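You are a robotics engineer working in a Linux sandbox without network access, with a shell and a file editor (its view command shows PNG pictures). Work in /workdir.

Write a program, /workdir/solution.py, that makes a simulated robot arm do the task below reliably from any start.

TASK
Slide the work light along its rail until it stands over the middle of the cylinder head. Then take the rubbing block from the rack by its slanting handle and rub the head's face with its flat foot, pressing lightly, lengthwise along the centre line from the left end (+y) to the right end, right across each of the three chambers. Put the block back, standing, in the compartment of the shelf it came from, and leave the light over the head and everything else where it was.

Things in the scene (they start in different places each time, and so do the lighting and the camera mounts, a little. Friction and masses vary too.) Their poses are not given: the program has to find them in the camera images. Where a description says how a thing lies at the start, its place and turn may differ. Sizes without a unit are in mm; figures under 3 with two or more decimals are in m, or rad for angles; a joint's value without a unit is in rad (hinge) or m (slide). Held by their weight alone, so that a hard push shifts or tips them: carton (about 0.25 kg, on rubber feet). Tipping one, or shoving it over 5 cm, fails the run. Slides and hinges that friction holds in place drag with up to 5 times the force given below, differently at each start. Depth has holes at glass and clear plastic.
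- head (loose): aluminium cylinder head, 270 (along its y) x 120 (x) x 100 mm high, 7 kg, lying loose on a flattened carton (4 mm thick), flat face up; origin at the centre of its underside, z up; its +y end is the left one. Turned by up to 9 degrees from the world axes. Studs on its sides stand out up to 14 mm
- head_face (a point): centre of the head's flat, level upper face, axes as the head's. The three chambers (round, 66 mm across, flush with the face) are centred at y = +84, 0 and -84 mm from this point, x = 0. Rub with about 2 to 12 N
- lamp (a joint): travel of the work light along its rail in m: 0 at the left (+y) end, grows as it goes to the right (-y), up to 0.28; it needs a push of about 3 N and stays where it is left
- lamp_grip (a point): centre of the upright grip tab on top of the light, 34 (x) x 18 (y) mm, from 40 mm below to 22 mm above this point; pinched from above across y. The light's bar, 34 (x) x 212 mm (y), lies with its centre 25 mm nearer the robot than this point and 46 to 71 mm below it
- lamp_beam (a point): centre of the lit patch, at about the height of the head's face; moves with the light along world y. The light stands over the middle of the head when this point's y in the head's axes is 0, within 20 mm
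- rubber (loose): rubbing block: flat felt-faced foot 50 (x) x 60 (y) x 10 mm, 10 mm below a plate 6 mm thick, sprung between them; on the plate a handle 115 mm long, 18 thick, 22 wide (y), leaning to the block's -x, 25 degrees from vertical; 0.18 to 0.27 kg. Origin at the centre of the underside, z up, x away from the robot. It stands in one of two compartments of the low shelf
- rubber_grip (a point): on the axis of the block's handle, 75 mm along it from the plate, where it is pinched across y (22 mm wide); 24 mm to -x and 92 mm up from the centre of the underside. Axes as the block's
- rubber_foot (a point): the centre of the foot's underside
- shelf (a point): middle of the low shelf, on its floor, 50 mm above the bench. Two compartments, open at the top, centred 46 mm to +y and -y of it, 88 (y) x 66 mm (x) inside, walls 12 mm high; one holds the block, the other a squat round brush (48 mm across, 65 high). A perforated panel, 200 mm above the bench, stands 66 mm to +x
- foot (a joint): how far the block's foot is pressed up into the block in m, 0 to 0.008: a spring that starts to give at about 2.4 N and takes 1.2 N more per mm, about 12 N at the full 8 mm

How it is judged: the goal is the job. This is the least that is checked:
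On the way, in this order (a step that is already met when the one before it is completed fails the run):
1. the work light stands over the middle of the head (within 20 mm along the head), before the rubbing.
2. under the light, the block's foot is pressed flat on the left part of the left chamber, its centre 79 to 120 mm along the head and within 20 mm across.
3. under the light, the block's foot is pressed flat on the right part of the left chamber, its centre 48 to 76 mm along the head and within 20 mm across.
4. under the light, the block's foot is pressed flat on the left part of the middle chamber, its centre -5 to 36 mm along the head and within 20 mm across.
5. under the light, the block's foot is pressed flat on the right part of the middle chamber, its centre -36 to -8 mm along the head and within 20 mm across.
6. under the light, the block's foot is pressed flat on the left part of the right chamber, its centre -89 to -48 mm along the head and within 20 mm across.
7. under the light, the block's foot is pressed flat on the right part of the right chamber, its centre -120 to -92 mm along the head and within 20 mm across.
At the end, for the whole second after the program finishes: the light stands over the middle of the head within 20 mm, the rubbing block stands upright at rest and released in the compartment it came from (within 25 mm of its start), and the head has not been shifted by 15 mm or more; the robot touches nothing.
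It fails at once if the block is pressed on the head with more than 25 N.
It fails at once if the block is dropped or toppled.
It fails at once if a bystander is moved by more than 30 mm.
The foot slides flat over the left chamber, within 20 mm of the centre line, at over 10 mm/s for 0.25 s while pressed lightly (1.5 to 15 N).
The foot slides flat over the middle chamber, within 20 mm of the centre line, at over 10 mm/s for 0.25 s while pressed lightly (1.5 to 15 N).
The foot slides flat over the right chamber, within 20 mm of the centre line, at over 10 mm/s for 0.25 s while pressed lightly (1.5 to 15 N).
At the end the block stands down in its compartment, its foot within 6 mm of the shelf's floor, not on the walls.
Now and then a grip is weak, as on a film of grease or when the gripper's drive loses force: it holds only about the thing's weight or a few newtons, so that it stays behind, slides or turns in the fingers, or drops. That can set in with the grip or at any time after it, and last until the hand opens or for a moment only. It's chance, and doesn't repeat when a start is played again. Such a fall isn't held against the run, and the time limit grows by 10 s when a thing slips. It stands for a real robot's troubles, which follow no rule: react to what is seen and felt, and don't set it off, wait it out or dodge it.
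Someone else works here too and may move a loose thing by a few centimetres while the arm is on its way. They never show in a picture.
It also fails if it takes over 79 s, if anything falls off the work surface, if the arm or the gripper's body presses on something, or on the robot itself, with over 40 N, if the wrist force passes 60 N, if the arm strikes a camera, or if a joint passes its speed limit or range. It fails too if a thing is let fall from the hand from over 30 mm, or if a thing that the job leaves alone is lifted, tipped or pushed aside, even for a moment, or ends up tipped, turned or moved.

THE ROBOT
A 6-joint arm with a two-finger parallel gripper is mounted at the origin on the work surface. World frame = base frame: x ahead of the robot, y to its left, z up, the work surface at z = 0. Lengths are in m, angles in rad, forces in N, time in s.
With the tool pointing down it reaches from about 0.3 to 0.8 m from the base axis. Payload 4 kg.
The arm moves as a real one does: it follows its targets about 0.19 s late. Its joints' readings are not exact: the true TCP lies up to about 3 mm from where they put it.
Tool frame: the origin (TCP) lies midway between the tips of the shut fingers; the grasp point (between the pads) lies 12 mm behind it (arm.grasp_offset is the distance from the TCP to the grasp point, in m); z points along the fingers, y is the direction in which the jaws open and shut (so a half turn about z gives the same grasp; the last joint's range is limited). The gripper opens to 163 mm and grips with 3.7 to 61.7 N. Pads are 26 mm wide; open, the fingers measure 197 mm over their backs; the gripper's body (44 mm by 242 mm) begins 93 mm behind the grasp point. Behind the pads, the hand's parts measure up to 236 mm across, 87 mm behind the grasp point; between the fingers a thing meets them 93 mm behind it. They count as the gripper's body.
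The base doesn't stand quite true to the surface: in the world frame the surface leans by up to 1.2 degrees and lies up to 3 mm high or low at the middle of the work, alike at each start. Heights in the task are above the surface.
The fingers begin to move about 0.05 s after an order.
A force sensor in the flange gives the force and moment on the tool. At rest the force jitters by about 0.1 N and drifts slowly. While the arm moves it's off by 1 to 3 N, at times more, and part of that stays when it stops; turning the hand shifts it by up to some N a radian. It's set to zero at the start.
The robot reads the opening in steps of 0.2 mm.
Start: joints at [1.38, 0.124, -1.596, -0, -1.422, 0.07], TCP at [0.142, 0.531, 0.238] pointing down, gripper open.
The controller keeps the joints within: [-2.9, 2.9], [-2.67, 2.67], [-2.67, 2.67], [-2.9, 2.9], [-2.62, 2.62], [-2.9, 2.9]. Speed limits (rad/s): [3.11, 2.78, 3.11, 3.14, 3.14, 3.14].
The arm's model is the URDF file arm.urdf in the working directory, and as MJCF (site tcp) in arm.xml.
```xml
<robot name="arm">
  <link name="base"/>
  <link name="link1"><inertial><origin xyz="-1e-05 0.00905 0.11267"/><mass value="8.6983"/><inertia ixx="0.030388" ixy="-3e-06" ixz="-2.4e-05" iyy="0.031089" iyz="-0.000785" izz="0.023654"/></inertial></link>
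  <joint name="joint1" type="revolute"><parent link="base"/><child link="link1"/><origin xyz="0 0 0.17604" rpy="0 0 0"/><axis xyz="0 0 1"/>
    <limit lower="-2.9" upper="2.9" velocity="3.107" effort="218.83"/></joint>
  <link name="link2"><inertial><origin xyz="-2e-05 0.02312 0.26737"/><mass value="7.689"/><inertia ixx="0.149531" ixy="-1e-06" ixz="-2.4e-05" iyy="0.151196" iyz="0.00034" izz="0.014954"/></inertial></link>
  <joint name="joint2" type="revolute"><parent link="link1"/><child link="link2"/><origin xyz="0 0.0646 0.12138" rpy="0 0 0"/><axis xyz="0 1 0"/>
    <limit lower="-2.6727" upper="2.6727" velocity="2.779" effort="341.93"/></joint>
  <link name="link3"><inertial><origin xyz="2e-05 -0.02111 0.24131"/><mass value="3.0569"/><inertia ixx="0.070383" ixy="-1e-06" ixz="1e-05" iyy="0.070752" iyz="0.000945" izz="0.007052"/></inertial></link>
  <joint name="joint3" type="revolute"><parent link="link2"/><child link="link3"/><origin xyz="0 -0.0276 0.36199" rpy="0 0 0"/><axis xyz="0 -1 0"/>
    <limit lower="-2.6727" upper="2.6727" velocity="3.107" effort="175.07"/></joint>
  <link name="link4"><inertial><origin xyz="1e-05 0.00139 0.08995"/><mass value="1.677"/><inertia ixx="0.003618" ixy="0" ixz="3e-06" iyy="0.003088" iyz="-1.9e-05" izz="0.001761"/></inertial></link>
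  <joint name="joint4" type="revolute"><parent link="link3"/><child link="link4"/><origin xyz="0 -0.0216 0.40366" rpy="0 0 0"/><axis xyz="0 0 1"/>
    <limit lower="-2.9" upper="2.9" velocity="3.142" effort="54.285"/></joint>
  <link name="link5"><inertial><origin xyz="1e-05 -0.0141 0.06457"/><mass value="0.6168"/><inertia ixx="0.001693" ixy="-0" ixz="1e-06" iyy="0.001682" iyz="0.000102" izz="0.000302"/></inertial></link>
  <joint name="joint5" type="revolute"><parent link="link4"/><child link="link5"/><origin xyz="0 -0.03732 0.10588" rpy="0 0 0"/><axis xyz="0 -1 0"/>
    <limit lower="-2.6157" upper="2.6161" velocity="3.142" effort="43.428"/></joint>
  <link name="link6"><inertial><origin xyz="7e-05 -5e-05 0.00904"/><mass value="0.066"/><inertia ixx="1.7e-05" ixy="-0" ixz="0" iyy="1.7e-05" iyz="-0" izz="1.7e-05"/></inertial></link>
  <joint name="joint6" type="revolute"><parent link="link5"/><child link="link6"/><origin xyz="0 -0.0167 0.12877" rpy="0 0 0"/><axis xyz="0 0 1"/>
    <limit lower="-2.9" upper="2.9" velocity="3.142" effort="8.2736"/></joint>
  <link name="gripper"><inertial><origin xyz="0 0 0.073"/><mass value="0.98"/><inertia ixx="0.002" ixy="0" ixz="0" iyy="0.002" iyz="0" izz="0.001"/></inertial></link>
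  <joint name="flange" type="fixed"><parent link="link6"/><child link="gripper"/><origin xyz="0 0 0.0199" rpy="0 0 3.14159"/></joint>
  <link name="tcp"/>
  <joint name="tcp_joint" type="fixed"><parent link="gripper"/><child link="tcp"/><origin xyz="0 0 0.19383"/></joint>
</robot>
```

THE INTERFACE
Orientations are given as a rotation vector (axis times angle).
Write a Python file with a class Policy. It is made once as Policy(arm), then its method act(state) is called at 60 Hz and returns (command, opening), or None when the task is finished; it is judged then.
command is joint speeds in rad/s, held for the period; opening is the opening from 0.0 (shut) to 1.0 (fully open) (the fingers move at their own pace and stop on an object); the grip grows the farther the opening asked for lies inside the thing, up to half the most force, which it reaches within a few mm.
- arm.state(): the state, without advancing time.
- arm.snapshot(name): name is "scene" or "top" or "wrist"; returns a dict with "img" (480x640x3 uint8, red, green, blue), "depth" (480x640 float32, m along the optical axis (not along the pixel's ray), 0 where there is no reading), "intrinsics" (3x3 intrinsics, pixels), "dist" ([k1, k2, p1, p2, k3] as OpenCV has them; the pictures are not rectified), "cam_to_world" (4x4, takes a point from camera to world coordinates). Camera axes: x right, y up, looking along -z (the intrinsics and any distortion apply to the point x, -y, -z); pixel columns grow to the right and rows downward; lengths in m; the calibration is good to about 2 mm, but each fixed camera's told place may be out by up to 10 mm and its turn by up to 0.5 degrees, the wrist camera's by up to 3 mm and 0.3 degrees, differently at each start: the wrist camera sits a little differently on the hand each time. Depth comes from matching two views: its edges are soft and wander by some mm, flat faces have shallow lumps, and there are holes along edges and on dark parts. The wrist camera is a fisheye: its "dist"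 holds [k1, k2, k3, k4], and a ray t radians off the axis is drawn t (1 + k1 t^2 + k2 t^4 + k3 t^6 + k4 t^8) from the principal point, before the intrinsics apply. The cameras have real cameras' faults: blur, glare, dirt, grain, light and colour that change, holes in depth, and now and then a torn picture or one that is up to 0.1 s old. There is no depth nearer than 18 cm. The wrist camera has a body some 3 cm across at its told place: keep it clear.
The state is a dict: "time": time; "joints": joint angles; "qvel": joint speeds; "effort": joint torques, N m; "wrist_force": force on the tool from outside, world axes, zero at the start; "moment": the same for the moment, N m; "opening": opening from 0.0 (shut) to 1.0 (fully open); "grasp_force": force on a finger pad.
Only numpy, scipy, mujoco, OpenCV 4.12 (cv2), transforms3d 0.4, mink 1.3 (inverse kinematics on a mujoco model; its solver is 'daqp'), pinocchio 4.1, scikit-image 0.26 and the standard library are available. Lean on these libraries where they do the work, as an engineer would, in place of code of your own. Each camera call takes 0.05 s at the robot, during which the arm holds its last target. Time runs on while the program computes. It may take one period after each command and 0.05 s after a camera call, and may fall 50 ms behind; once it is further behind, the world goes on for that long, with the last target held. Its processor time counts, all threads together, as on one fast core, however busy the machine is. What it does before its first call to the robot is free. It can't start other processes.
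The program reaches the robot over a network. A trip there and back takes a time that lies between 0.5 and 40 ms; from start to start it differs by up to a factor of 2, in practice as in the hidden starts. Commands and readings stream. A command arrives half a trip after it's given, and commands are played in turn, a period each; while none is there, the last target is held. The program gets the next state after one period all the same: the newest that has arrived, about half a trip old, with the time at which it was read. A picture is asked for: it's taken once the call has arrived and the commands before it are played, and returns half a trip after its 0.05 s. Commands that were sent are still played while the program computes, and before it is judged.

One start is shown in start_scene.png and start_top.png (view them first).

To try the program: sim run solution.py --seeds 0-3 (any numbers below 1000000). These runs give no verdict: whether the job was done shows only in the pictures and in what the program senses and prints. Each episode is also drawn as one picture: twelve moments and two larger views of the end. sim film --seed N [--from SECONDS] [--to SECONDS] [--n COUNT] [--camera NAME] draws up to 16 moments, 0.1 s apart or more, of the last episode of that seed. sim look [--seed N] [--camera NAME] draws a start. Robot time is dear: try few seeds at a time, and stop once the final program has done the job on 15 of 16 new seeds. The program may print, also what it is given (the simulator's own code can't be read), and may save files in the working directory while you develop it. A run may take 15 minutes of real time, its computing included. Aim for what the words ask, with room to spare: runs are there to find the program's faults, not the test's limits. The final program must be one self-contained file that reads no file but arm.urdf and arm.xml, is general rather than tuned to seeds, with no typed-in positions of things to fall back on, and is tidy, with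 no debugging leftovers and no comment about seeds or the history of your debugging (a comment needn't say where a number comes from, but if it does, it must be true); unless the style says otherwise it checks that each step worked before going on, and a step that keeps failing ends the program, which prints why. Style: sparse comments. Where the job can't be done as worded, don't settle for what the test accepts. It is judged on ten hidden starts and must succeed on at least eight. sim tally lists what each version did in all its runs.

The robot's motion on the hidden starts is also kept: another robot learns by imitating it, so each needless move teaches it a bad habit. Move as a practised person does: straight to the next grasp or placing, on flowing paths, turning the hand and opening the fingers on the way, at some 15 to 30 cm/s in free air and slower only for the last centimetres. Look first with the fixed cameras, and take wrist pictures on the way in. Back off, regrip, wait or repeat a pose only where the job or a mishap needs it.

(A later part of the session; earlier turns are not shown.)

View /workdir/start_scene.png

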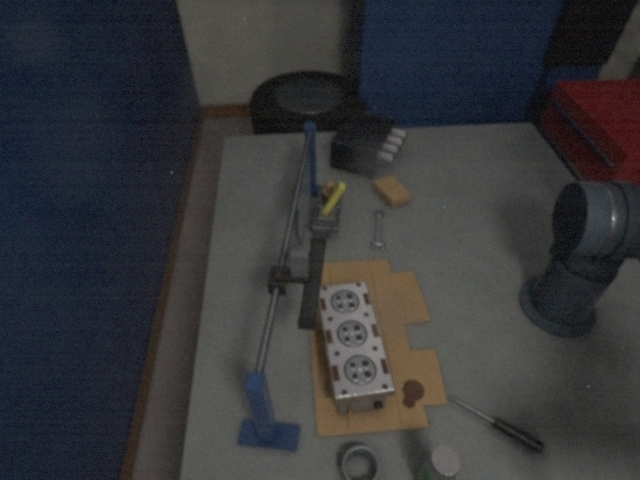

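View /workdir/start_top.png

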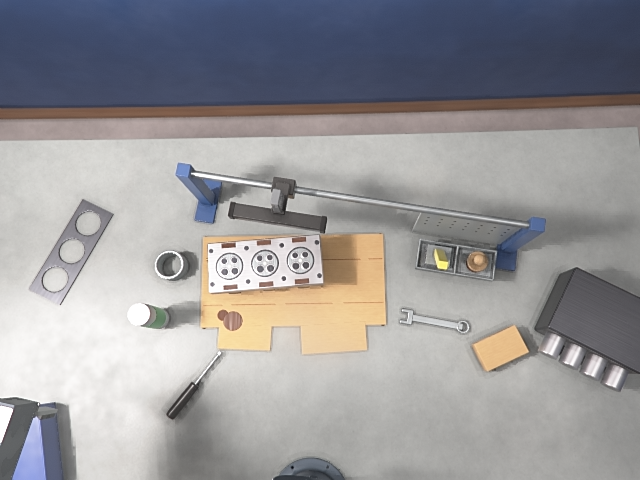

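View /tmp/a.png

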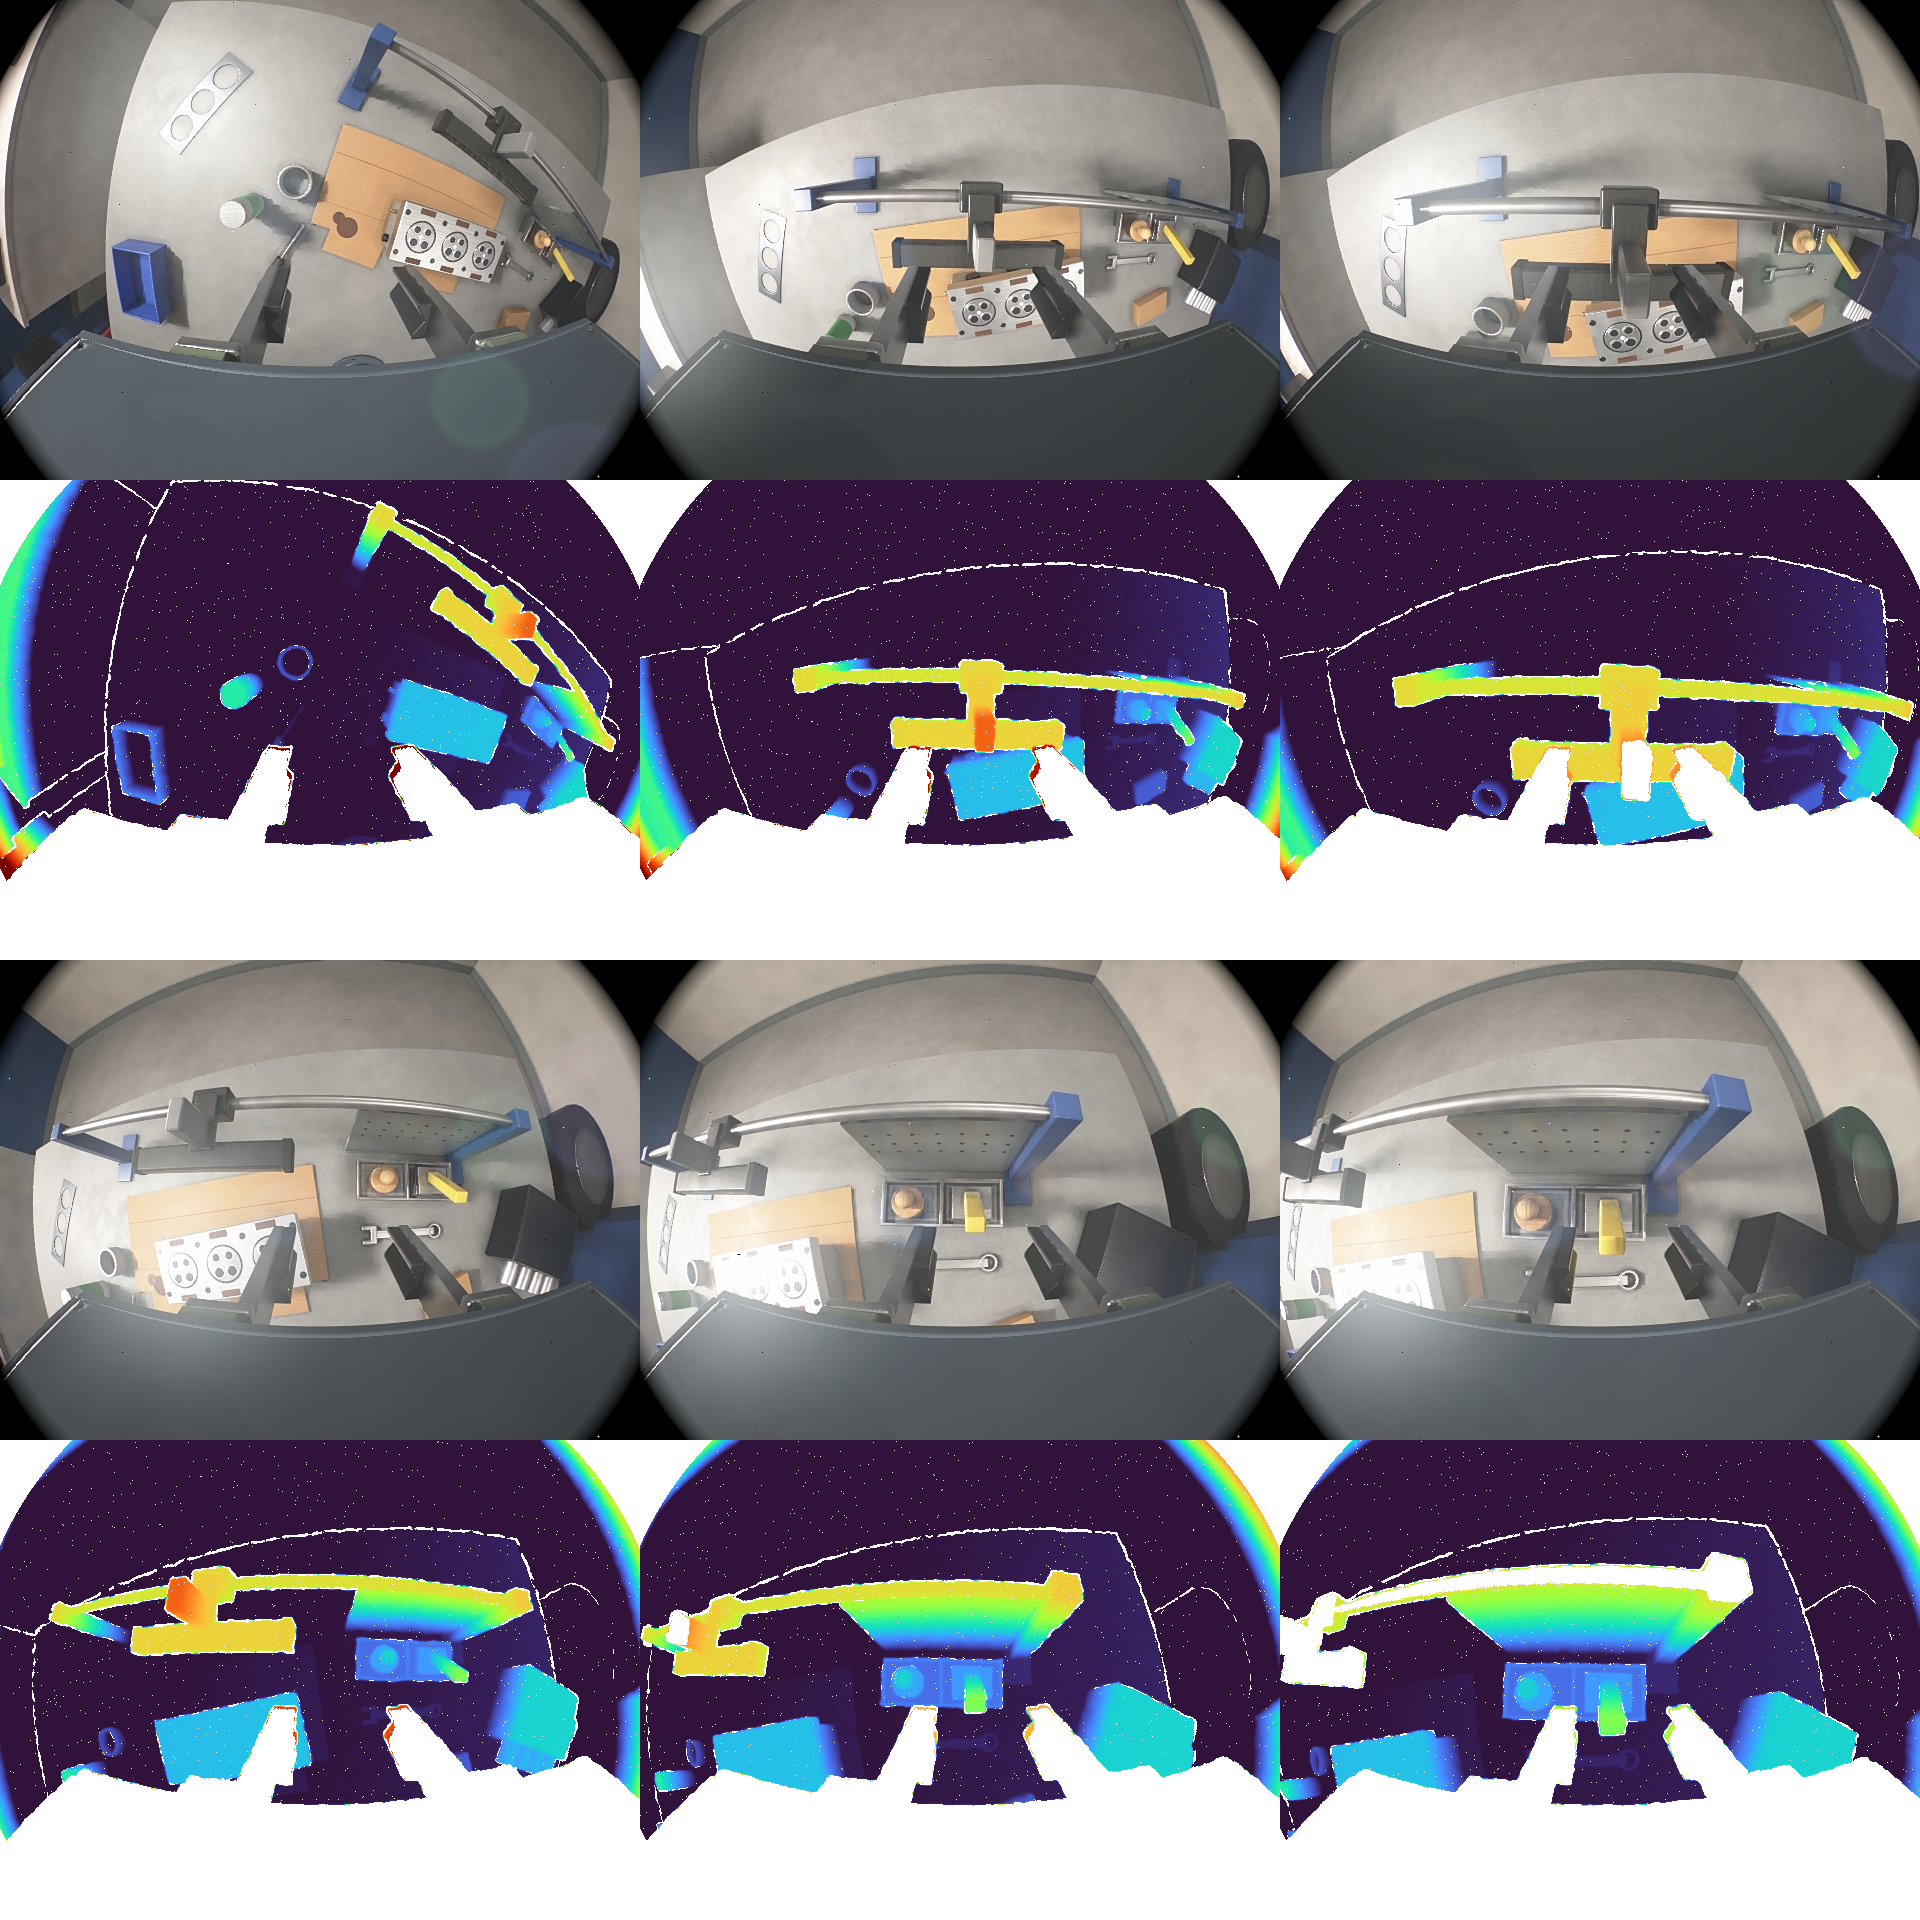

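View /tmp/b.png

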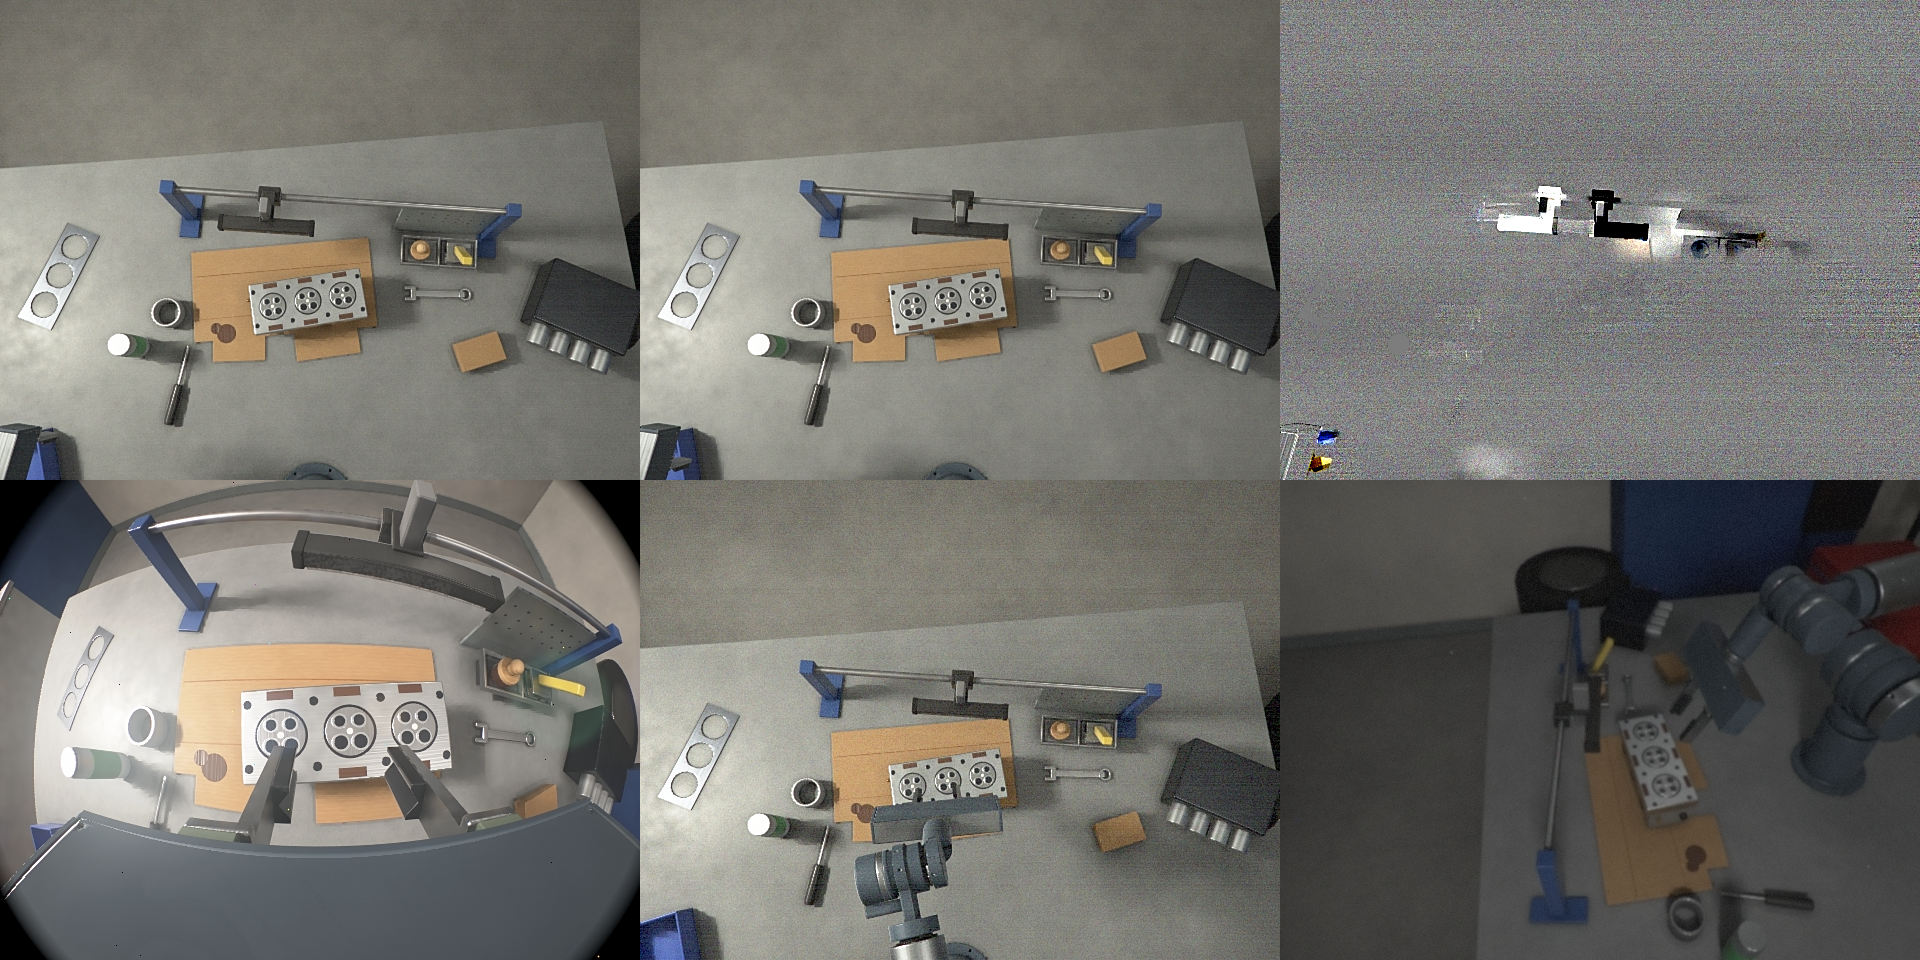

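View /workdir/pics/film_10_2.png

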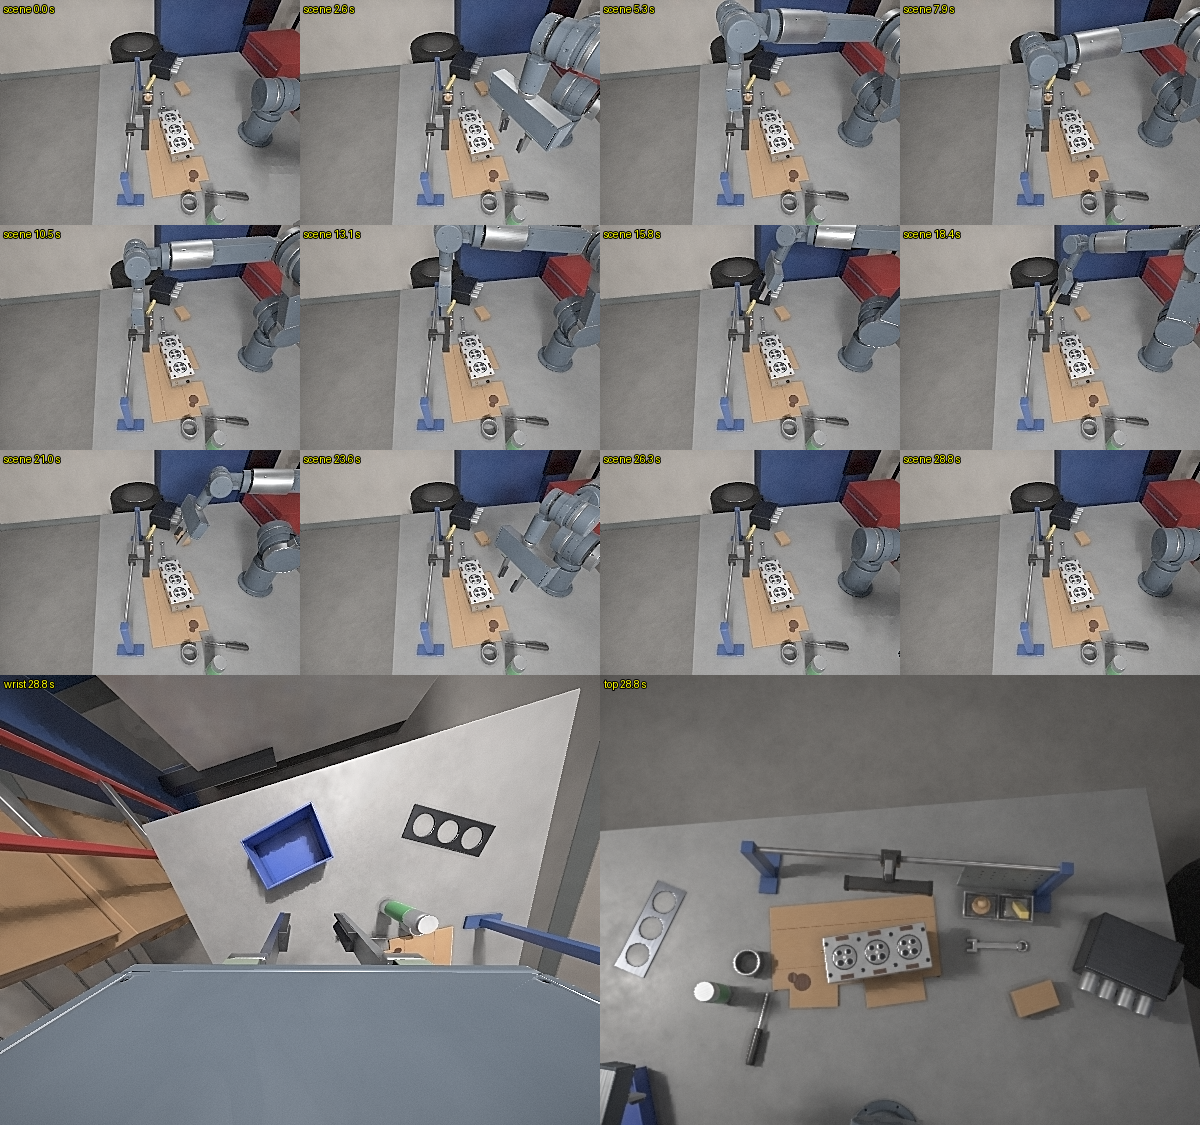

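```bash
cd /workdir; cat > dev/v.py <<'E'
import sys;sys.path.insert(0,'dev')
from u import *
import glob;sn=[pickle.load(open(f,'rb')) for f in sorted(glob.glob('data/ex/*.pkl'))]
f=lambda t:cv2.GaussianBlur(np.mean([s['img'][:,:,::-1] for s in sn if s['name']=='top' and s['tag']==t],0),(0,0),3)
a,b=f('before'),f('after')
r=np.log(b/a);r-=np.median(r,(0,1))
g=[s['img'][:,:,::-1] for s in sn if s['tag']=='g'][0]
z=cv2.resize((g[0:160,270:540]/255.)**.6*255,(810,480),interpolation=cv2.INTER_CUBIC)
e=[s['img'][:,:,::-1] for s in sn if s['tag']=='f'][0]
z2=cv2.resize(e[140:260,0:120],(480,480),interpolation=cv2.INTER_CUBIC)
cv2.imwrite('/tmp/b.png',np.clip(np.hstack([128+2500*r,z,z2]),0,255).astype(np.uint8))
import mujoco
np.set_printoptions(precision=2,suppress=True,linewidth=200)
m=mujoco.MjModel.from_xml_path('arm.xml');dd=mujoco.MjData(m)
def fk(q):
    dd.qpos[:]=q;mujoco.mj_kinematics(m,dd);T=np.eye(4);T[:3,:3]=dd.site_xmat[0].reshape(3,3);T[:3,3]=dd.site_xpos[0];return T
L=pickle.load(open('data/ex/log.pk','rb'))
for l in L[::12]: print('%.2f'%l['time'],l['x'][:3]*1000,(fk(l['joints'])[:3,3]-l['x'][:3])*1000,l['wrist_force'],l['moment'],'%.1f %.1f'%(l['opening']*163,l['grasp_force']))
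for s in sn:
    if s['name']=='wrist': print(s['tag'],round(s['st']['time']-s['t0'],3),(np.linalg.inv(fk(s['st']['joints']))@s['cam_to_world'])[:3,3]*1000)
E
python dev/v.py
```

View /tmp/b.png

```text
0.00 [141.76 531.32 238.2 ] [-0.  0. -0.] [0. 0. 0.] [-0.  0.  0.] 163.0 0.0
0.56 [145.07 528.3  239.93] [-3.27  3.1  -1.23] [ 0.19 -0.2  -0.01] [ 0.01  0.   -0.  ] 146.4 0.0
0.84 [161.65 513.17 248.63] [-12.78  13.63  -4.23] [-0.08 -0.05  0.15] [-0.   -0.02 -0.01] 91.2 0.0
1.04 [195.48 482.29 266.39] [-33.36  30.9  -17.15] [-1.23  0.12  0.1 ] [ 0.04  0.04 -0.  ] 73.8 0.0
1.32 [244.07 437.94 291.9 ] [-40.77  38.31 -19.87] [-1.42 -0.65 -1.03] [ 0.04  0.04 -0.  ] 73.3 0.0
1.52 [300.69 386.27 321.63] [-58.75  54.21 -31.06] [ 0.12  0.46 -2.13] [ 0.06  0.02 -0.01] 73.3 0.0
1.80 [356.56 335.28 350.95] [-55.03  48.59 -30.06] [-1.91 -0.14 -0.84] [ 0.05  0.05 -0.02] 73.3 0.0
2.08 [403.08 292.83 375.37] [-35.04  31.21 -17.2 ] [ 0.52 -1.94 -0.57] [-0.08 -0.1  -0.03] 73.3 0.0
2.27 [434.06 264.55 391.63] [-34.89  29.34 -17.43] [-0.68 -1.21 -0.44] [-0.   -0.   -0.03] 73.3 0.0
2.55 [447.94 251.88 398.92] [-12.86  10.3   -6.14] [-2.18 -1.27  0.09] [-0.   -0.03 -0.02] 73.3 0.0
2.75 [450. 250. 400.] [-4.41  3.32 -1.87] [-1.14 -0.28 -0.61] [-0.01 -0.03 -0.03] 73.3 0.0
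3.03 [450. 250. 400.] [-0.68  0.3  -0.03] [-1.85 -1.22 -0.67] [ 0.02 -0.01 -0.04] 73.3 0.0
3.23 [450. 250. 400.] [-0.32  0.16  0.3 ] [-1.76 -1.56 -0.38] [ 0.01 -0.   -0.02] 73.3 0.0
3.52 [450.84 249.2  399.87] [-0.92  0.82  0.37] [-1.09 -1.09 -0.26] [ 0.01 -0.01 -0.02] 73.3 0.0
3.72 [463.5  237.17 398.  ] [-12.27  11.42   2.19] [-2.32 -1.35 -0.02] [ 0.05  0.   -0.03] 73.3 0.0
3.99 [495.77 206.49 393.2 ] [-29.93  27.56   4.57] [-1.75  0.23 -0.13] [ 0.05  0.03 -0.03] 73.3 0.0
4.27 [542.59 161.99 386.25] [-33.41  31.8    5.89] [-0.15 -1.27 -0.21] [-0.04 -0.06 -0.04] 73.3 0.0
4.47 [591.72 115.3  378.95] [-49.93  46.92   7.6 ] [-3.79  0.8   0.21] [ 0.05  0.03 -0.02] 73.3 0.0
4.74 [629.89  79.02 373.28] [-28.67  28.88   3.85] [-1.08 -1.75  0.43] [-0.03 -0.07 -0.04] 73.3 0.0
4.94 [648.96  60.89 370.45] [-21.1   20.71   3.24] [-2.08 -1.58 -0.14] [-0.   -0.02 -0.03] 73.3 0.0
5.22 [652.  58. 370.] [-2.77  2.64 -0.83] [-2.72 -1.1  -0.45] [-0.01 -0.03 -0.04] 73.3 0.0
5.42 [652.  58. 370.] [-0.68  0.74  1.37] [-3.02 -0.47  0.18] [ 0.   -0.03 -0.03] 73.3 0.0
5.62 [652.  58. 370.] [-0.29  0.38  0.79] [-2.86 -0.83  0.15] [ 0.01 -0.03 -0.05] 73.3 0.0
5.91 [652.    58.   368.92] [-0.05  0.07  1.51] [-2.61 -0.77  0.52] [-0.01 -0.03 -0.05] 73.3 0.0
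6.11 [652.    58.   354.76] [ 0.08  0.03 15.37] [-3.03 -0.89  1.11] [-0.01  0.   -0.03] 73.3 0.0
6.31 [652.    58.   326.44] [ 0.8   0.11 27.55] [-2.1  -0.9   0.09] [ 0.01 -0.02 -0.02] 73.3 0.0
6.51 [652.    58.   299.62] [-0.23 -0.04 28.19] [-2.39 -1.66  0.99] [-0.   -0.02 -0.04] 73.3 0.0
6.71 [652.    58.   288.42] [-0.66 -0.12 13.43] [-1.03 -1.1  -1.14] [ 0.01 -0.01 -0.02] 73.3 0.0
6.91 [652.  58. 288.] [-0.29 -0.04  2.35] [-2.67 -0.86  0.31] [ 0.   -0.02 -0.03] 73.3 0.0
7.11 [652.  58. 288.] [0.36 0.04 1.23] [-2.57 -1.23  0.72] [-0.   -0.02 -0.03] 73.3 0.0
7.31 [652.  58. 288.] [0.19 0.03 0.65] [-2.82 -0.98  0.86] [-0.01 -0.02 -0.04] 73.3 0.0
7.58 [652.  58. 288.] [ 0.1  -0.01  0.44] [-2.69 -0.77  0.56] [-0.   -0.02 -0.04] 56.7 0.0
7.78 [652.  58. 288.] [-0.03 -1.56  0.26] [-9.17 -9.5   3.75] [-1.3   1.1  -0.14] 18.1 6.2
7.98 [652.  58. 288.] [-0.02 -1.52  0.28] [-6.28  1.06  0.56] [-0.08  0.81 -0.44] 17.9 30.9
8.18 [652.  58. 288.] [-0.03 -1.51  0.26] [-6.33  0.71  0.69] [-0.07  0.8  -0.43] 17.9 30.9
8.38 [652.  58. 288.] [-0.03 -1.51  0.26] [-6.7   0.82  0.95] [-0.08  0.8  -0.44] 17.9 30.9
8.58 [651.78  56.62 288.  ] [ 0.19 -0.12  0.26] [-6.41  1.17  0.61] [-0.08  0.81 -0.43] 17.9 30.9
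8.78 [650.71  49.71 288.  ] [1.26 6.79 0.27] [-2.56  0.6   0.01] [-0.11  0.1  -0.59] 17.9 31.0
8.98 [648.5   35.62 288.  ] [ 2.89 17.3   0.28] [0.01 7.65 1.04] [ 1.16 -0.33 -0.72] 18.1 31.2
9.18 [645.34  15.37 288.  ] [ 3.92 24.19  0.48] [-0.34  7.95  0.76] [ 1.21 -0.17 -0.73] 18.1 31.2
9.38 [641.65  -8.23 288.  ] [ 4.48 28.26  0.76] [-2.66  8.17  3.45] [ 1.26  0.05 -0.74] 18.1 31.2
9.58 [638.01 -31.51 288.  ] [ 4.43 28.44  1.1 ] [-2.41  8.15  4.18] [ 1.29  0.29 -0.72] 18.1 31.2
9.78 [634.99 -50.89 288.  ] [ 3.73 24.7   1.41] [-4.89  7.88  6.47] [ 1.31  0.52 -0.7 ] 18.1 31.2
9.98 [632.97 -63.8  288.  ] [ 2.61 17.99  1.69] [-5.37  8.04  8.73] [ 1.3   0.7  -0.66] 18.1 31.2
10.18 [632.06 -69.58 288.  ] [ 1.35 10.26  1.87] [-6.36  7.43  9.36] [ 1.3   0.8  -0.66] 18.1 31.1
10.38 [631.93 -70.44 288.  ] [0.43 4.55 1.98] [-6.29  8.62 10.31] [ 1.28  0.86 -0.66] 18.1 31.1
10.58 [631.93 -70.44 288.  ] [0.17 2.96 1.97] [-5.94  7.68  9.99] [ 1.3   0.87 -0.67] 18.1 31.2
10.78 [631.93 -70.44 288.  ] [0.15 2.81 1.97] [-6.07  8.4  10.17] [ 1.3   0.87 -0.68] 18.1 31.2
10.98 [631.93 -70.44 288.  ] [0.31 2.68 1.78] [-2.45 -0.75 -0.37] [ 0.01  0.01 -0.03] 19.4 0.0
11.18 [631.93 -70.44 288.  ] [0.24 0.99 0.86] [-2.05 -0.83  0.16] [ 0.   -0.01 -0.03] 53.8 0.0
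11.38 [631.93 -70.44 288.  ] [0.19 0.45 0.84] [-2.26 -0.97  0.27] [-0.   -0.01 -0.03] 65.1 0.0
11.58 [631.93 -70.44 293.86] [ 0.17  0.24 -4.99] [-2.   -0.96 -0.27] [-0.01 -0.02 -0.03] 65.2 0.0
11.78 [631.93 -70.44 316.42] [ -1.4    0.16 -24.15] [-1.99 -1.25 -0.27] [ 0.02 -0.   -0.02] 65.2 0.0
11.98 [631.93 -70.44 346.3 ] [  0.04   0.01 -30.48] [-2.9  -0.63  0.3 ] [ 0.01 -0.02 -0.04] 65.2 0.0
12.18 [631.93 -70.44 366.23] [  0.78  -0.05 -21.37] [-1.25 -0.77 -0.06] [ 0.01 -0.01 -0.03] 65.2 0.0
12.38 [631.93 -70.44 370.  ] [ 0.85 -0.07 -5.56] [-2.66 -1.06  0.25] [ 0.02 -0.02 -0.04] 65.2 0.0
12.58 [628.77 -73.55 369.04] [ 3.22  3.05 -0.16] [-2.42 -1.43 -0.63] [ 0.03 -0.   -0.03] 65.2 0.0
12.86 [614.13 -87.93 364.6 ] [11.37 10.84  2.37] [-2.03 -0.26 -0.  ] [-0.    0.01 -0.02] 65.2 0.0
13.06 [ 587.49 -114.08  356.53] [27.45 25.81  8.4 ] [-0.85 -0.71  0.46] [ 0.05 -0.02 -0.02] 65.2 0.0
13.33 [ 555.03 -145.96  346.68] [26.11 27.08 10.38] [-2.3  -0.28 -0.53] [ 0.05  0.11 -0.02] 65.2 0.0
13.53 [ 525.55 -174.91  337.75] [31.69 29.32 10.5 ] [-1.95  0.15 -0.31] [ 0.04  0.13 -0.02] 65.2 0.0
13.82 [ 506.56 -193.56  331.99] [17.48 16.94  8.37] [-1.83 -1.25  0.28] [ 0.05  0.18 -0.01] 65.2 0.0
14.10 [ 500.21 -199.8   330.06] [2.61 3.4  2.62] [-1.95 -1.3  -0.14] [ 0.04  0.31 -0.03] 65.2 0.0
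14.30 [ 500. -200.  330.] [1.01 0.38 0.99] [-2.01 -0.28 -0.04] [ 0.03  0.27 -0.04] 65.2 0.0
14.50 [ 500. -200.  330.] [ 0.36  0.08 -0.1 ] [-2.32 -1.09 -0.03] [ 0.05  0.27 -0.04] 65.2 0.0
14.70 [ 500. -200.  330.] [0.21 0.04 0.3 ] [-2.05 -0.67  0.08] [ 0.05  0.27 -0.02] 65.2 0.0
14.97 [ 500.   -204.56  328.56] [0.07 4.42 1.71] [-2.29 -0.87 -0.09] [ 0.05  0.26 -0.03] 65.2 0.0
15.25 [ 500.   -225.64  321.9 ] [-0.29 16.23  6.68] [-2.99 -0.43 -0.52] [ 0.04  0.27 -0.03] 65.2 0.0
15.45 [ 500.   -263.99  309.79] [-0.77 38.62 10.72] [-2.8  -0.45  1.  ] [ 0.09  0.27 -0.03] 65.2 0.0
15.72 [ 500.   -310.75  295.03] [-1.3  40.63 10.1 ] [-2.04 -0.22  0.18] [ 0.07  0.28 -0.03] 65.2 0.0
15.93 [ 500.   -353.2   281.62] [-0.74 46.44 13.21] [-1.38  0.65  1.03] [ 0.06  0.29 -0.04] 65.2 0.0
16.21 [ 500.   -380.55  272.98] [-1.13 27.72  6.22] [-2.11 -0.71 -0.85] [ 0.08  0.31 -0.02] 65.2 0.0
16.49 [ 500.   -389.7   270.09] [-0.15  6.27  1.64] [-2.29 -2.13 -0.41] [ 0.01  0.34 -0.06] 65.2 0.0
16.69 [ 500. -390.  270.] [-0.04  1.58  0.77] [-2.77 -1.09 -0.53] [ 0.06  0.32 -0.05] 65.2 0.0
16.89 [ 500. -390.  270.] [0.2  0.44 1.02] [-2.99 -1.43 -0.43] [ 0.06  0.32 -0.05] 65.2 0.0
17.09 [ 500. -390.  270.] [0.09 0.16 0.5 ] [-2.74 -1.09 -0.46] [ 0.06  0.31 -0.03] 65.2 0.0
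17.37 [ 501.43 -390.72  265.71] [-1.31  0.63  4.63] [-2.82 -0.61 -0.41] [ 0.07  0.32 -0.04] 65.2 0.0
17.57 [ 506.93 -393.47  249.2 ] [-4.69  1.41 18.42] [-2.63 -0.59  0.05] [ 0.07  0.33 -0.04] 65.2 0.0
17.77 [ 514.22 -397.11  227.34] [-7.58  0.94 24.99] [-3.65 -1.54 -0.83] [ 0.05  0.33 -0.05] 65.2 0.0
17.97 [ 519.08 -399.54  212.76] [-6.17  1.75 16.08] [-2.71 -1.04 -0.03] [ 0.05  0.33 -0.03] 65.2 0.0
18.17 [ 520. -400.  210.] [-1.86  0.66  4.27] [-1.91 -1.21  0.1 ] [ 0.05  0.34 -0.04] 65.2 0.0
18.37 [ 520. -400.  210.] [-0.14 -0.06  1.28] [-2.75 -0.69  0.64] [ 0.05  0.32 -0.05] 65.2 0.0
18.57 [ 520. -400.  210.] [ 0.2  -0.25  1.36] [-2.94 -0.41  0.07] [ 0.05  0.32 -0.05] 65.2 0.0
18.84 [ 519.07 -399.34  211.19] [ 0.92 -0.72 -0.82] [-2.56 -0.67 -0.01] [ 0.06  0.32 -0.04] 65.2 0.0
19.04 [ 506.99 -390.71  226.72] [ 12.14  -8.58 -16.68] [-2.35 -1.64 -0.55] [ 0.03  0.31 -0.06] 65.2 0.0
19.24 [ 482.81 -373.44  257.81] [ 25.89 -14.85 -33.12] [-2.55 -2.52 -0.38] [ 0.06  0.3  -0.03] 65.2 0.0
19.44 [ 459.92 -357.09  287.24] [ 27.49 -14.74 -31.26] [-2.14 -0.86 -1.71] [ 0.07  0.32 -0.02] 65.2 0.0
19.64 [ 450.36 -350.25  299.54] [ 15.32  -6.15 -13.37] [-2.08 -1.93 -0.96] [ 0.09  0.33 -0.02] 65.2 0.0
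19.84 [ 449.96 -349.36  299.87] [ 4.06 -0.78 -0.37] [-2.82 -1.61 -0.06] [ 0.08  0.33 -0.03] 65.2 0.0
20.04 [ 449.38 -339.2   297.84] [ 1.28 -9.92  0.39] [-2.3  -1.22 -0.64] [ 0.06  0.32 -0.04] 65.2 0.0
20.24 [ 447.75 -310.63  292.13] [ -0.15 -29.22   4.24] [-2.21 -1.8  -0.68] [ 0.04  0.33 -0.04] 65.2 0.0
20.44 [ 445.04 -263.11  282.62] [  2.   -48.36   9.4 ] [-2.25 -1.56  0.77] [ 0.03  0.32 -0.04] 65.2 0.0
20.64 [ 441.56 -202.22  270.44] [  3.06 -63.55  12.78] [-2.61 -0.59 -0.15] [ 0.03  0.33 -0.05] 65.2 0.0
20.84 [ 437.83 -137.06  257.41] [  3.47 -69.53  14.26] [-3.08 -2.16 -0.32] [ 0.04  0.32 -0.03] 65.2 0.0
21.04 [434.45 -77.83 245.57] [  3.21 -64.83  13.51] [-2.92  0.25  1.42] [ 0.04  0.33 -0.04] 65.2 0.0
21.24 [431.9  -33.22 236.64] [  2.31 -50.52  10.58] [-3.36  0.7  -0.91] [ 0.06  0.34 -0.03] 65.2 0.0
21.44 [430.45  -7.96 231.59] [  0.92 -30.33   6.25] [-2.85 -2.01 -0.36] [ 0.05  0.34 -0.02] 65.2 0.0
21.64 [430.01  -0.24 230.05] [ -0.44 -11.     2.08] [-3.09 -1.21 -0.41] [ 0.05  0.34 -0.01] 65.2 0.0
21.84 [430.   0. 230.] [-0.26 -1.84  0.76] [-1.78 -2.26 -0.71] [ 0.03  0.33 -0.03] 65.2 0.0
22.04 [430.   0. 230.] [ 0.12 -0.75  1.  ] [-2.2  -2.43 -0.81] [ 0.03  0.33 -0.03] 65.2 0.0
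22.24 [430.   0. 230.] [ 0.15 -0.4   0.91] [-1.85 -2.17 -0.45] [ 0.02  0.33 -0.03] 65.2 0.0
22.67 [429.14   3.76 231.29] [ 0.94 -3.69 -0.98] [-2.43 -2.26 -0.42] [ 0.02  0.32 -0.04] 65.2 0.0
22.87 [424.84  22.58 237.74] [  3.24 -18.44  -8.6 ] [-2.18 -2.13 -0.55] [-0.02  0.36 -0.04] 65.2 0.0
23.07 [416.06  61.   250.91] [  8.4  -38.79 -13.94] [-2.72 -1.68 -1.26] [-0.03  0.3  -0.04] 65.2 0.0
23.27 [403.45 116.18 269.83] [ 13.47 -58.   -19.43] [-1.03 -2.79 -0.78] [-0.05  0.29 -0.04] 65.2 0.0
23.47 [388.75 180.47 291.87] [ 16.72 -69.39 -22.83] [-1.59 -2.3   0.09] [-0.05  0.22 -0.05] 65.2 0.0
23.67 [374.25 243.9  313.62] [ 17.37 -70.01 -22.8 ] [-0.79 -1.68  0.08] [-0.06  0.15 -0.02] 65.2 0.0
23.87 [362.18 296.72 331.73] [ 15.32 -59.86 -19.45] [-0.14 -1.88 -0.42] [-0.02  0.11 -0.02] 65.2 0.0
24.07 [354.14 331.9  343.79] [ 11.17 -41.41 -13.75] [-0.68 -1.79 -1.58] [ 0.01  0.06 -0.01] 65.2 0.0
24.27 [350.53 347.66 349.2 ] [  6.22 -20.17  -7.23] [-1.05 -1.26 -0.83] [ 0.05  0.02 -0.03] 65.2 0.0
24.47 [350. 350. 350.] [ 1.98 -4.57 -2.28] [-0.47 -1.46  0.4 ] [ 0.04  0.01 -0.02] 65.2 0.0
24.67 [347.77 351.94 348.8 ] [ 2.49 -3.1   1.28] [-0.5  -2.31  0.01] [ 0.01  0.   -0.03] 65.2 0.0
24.87 [336.58 361.68 342.77] [ 11.01 -10.1    7.39] [ 0.04 -1.99  0.28] [-0.01 -0.02 -0.01] 65.2 0.0
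25.07 [313.75 381.54 330.48] [ 23.45 -19.47  13.89] [-1.15 -1.4  -0.08] [-0.01 -0.03 -0.02] 65.2 0.0
25.27 [280.96 410.08 312.82] [ 33.76 -29.15  17.58] [ 0.27 -1.83 -1.  ] [-0.01 -0.03 -0.01] 65.2 0.0
25.47 [242.75 443.33 292.25] [ 40.43 -34.8   23.28] [-1.05 -1.2   0.1 ] [-0.01 -0.02 -0.01] 65.2 0.0
25.67 [205.05 476.13 271.95] [ 40.84 -35.19  23.43] [ 0.14 -0.98  0.82] [ 0.01 -0.01 -0.02] 65.2 0.0
25.87 [173.66 503.45 255.05] [ 34.63 -30.56  19.48] [ 0.68 -0.37 -0.15] [ 0.01  0.   -0.  ] 65.2 0.0
26.07 [152.76 521.64 243.79] [ 23.11 -23.4   10.89] [-0.77 -0.79  0.72] [ 0.03  0.03 -0.02] 65.2 0.0
26.27 [143.39 529.79 238.75] [ 11.45 -11.44   5.59] [-1.26 -0.65 -0.93] [ 0.03  0.03 -0.01] 65.2 0.0
26.47 [142. 531. 238.] [ 3.03 -2.94  1.57] [ 0.28 -0.52 -0.15] [ 0.01  0.03 -0.01] 65.2 0.0
26.67 [142. 531. 238.] [ 0.73 -0.55  0.77] [ 0.1  -1.48  0.11] [ 0.02 -0.   -0.02] 65.2 0.0
26.87 [142. 531. 238.] [ 0.27 -0.09  0.65] [-0.08 -1.43  0.2 ] [ 0.01 -0.   -0.02] 65.2 0.0
mv 0.083 [  79.54  -20.73 -171.19]
mv 0.083 [  82.51  -32.5  -167.71]
mv 0.075 [  79.9   -38.68 -167.26]
mv 0.075 [  74.45  -37.65 -165.24]
mv 0.075 [  73.89  -28.26 -169.16]
mv 0.083 [  77.52  -19.24 -172.42]
a 0.083 [  78.67  -17.43 -173.14]
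mv 0.075 [  76.89  -21.04 -173.47]
mv 0.075 [  70.18  -30.05 -174.54]
mv 0.075 [  66.4   -30.32 -174.97]
mv 0.083 [  71.45  -23.48 -174.5 ]
b 0.083 [  78.63  -17.45 -173.17]
c 0.075 [  78.72  -17.39 -173.21]
mv 0.075 [  80.7   -19.34 -173.49]
mv 0.075 [  87.44  -24.76 -173.19]
mv 0.083 [  90.95  -27.19 -171.99]
mv 0.083 [  84.3   -21.75 -172.27]
d 0.075 [  78.75  -17.42 -173.11]
mv 0.075 [  78.89  -19.78 -173.45]
mv 0.075 [  79.02  -26.59 -176.05]
mv 0.083 [  79.43  -29.95 -177.44]
mv 0.083 [  79.03  -23.21 -175.28]
e 0.075 [  78.72  -17.44 -173.17]
f 0.075 [  78.83  -17.38 -173.35]
g 0.075 [  78.71  -17.3  -173.2 ]
```

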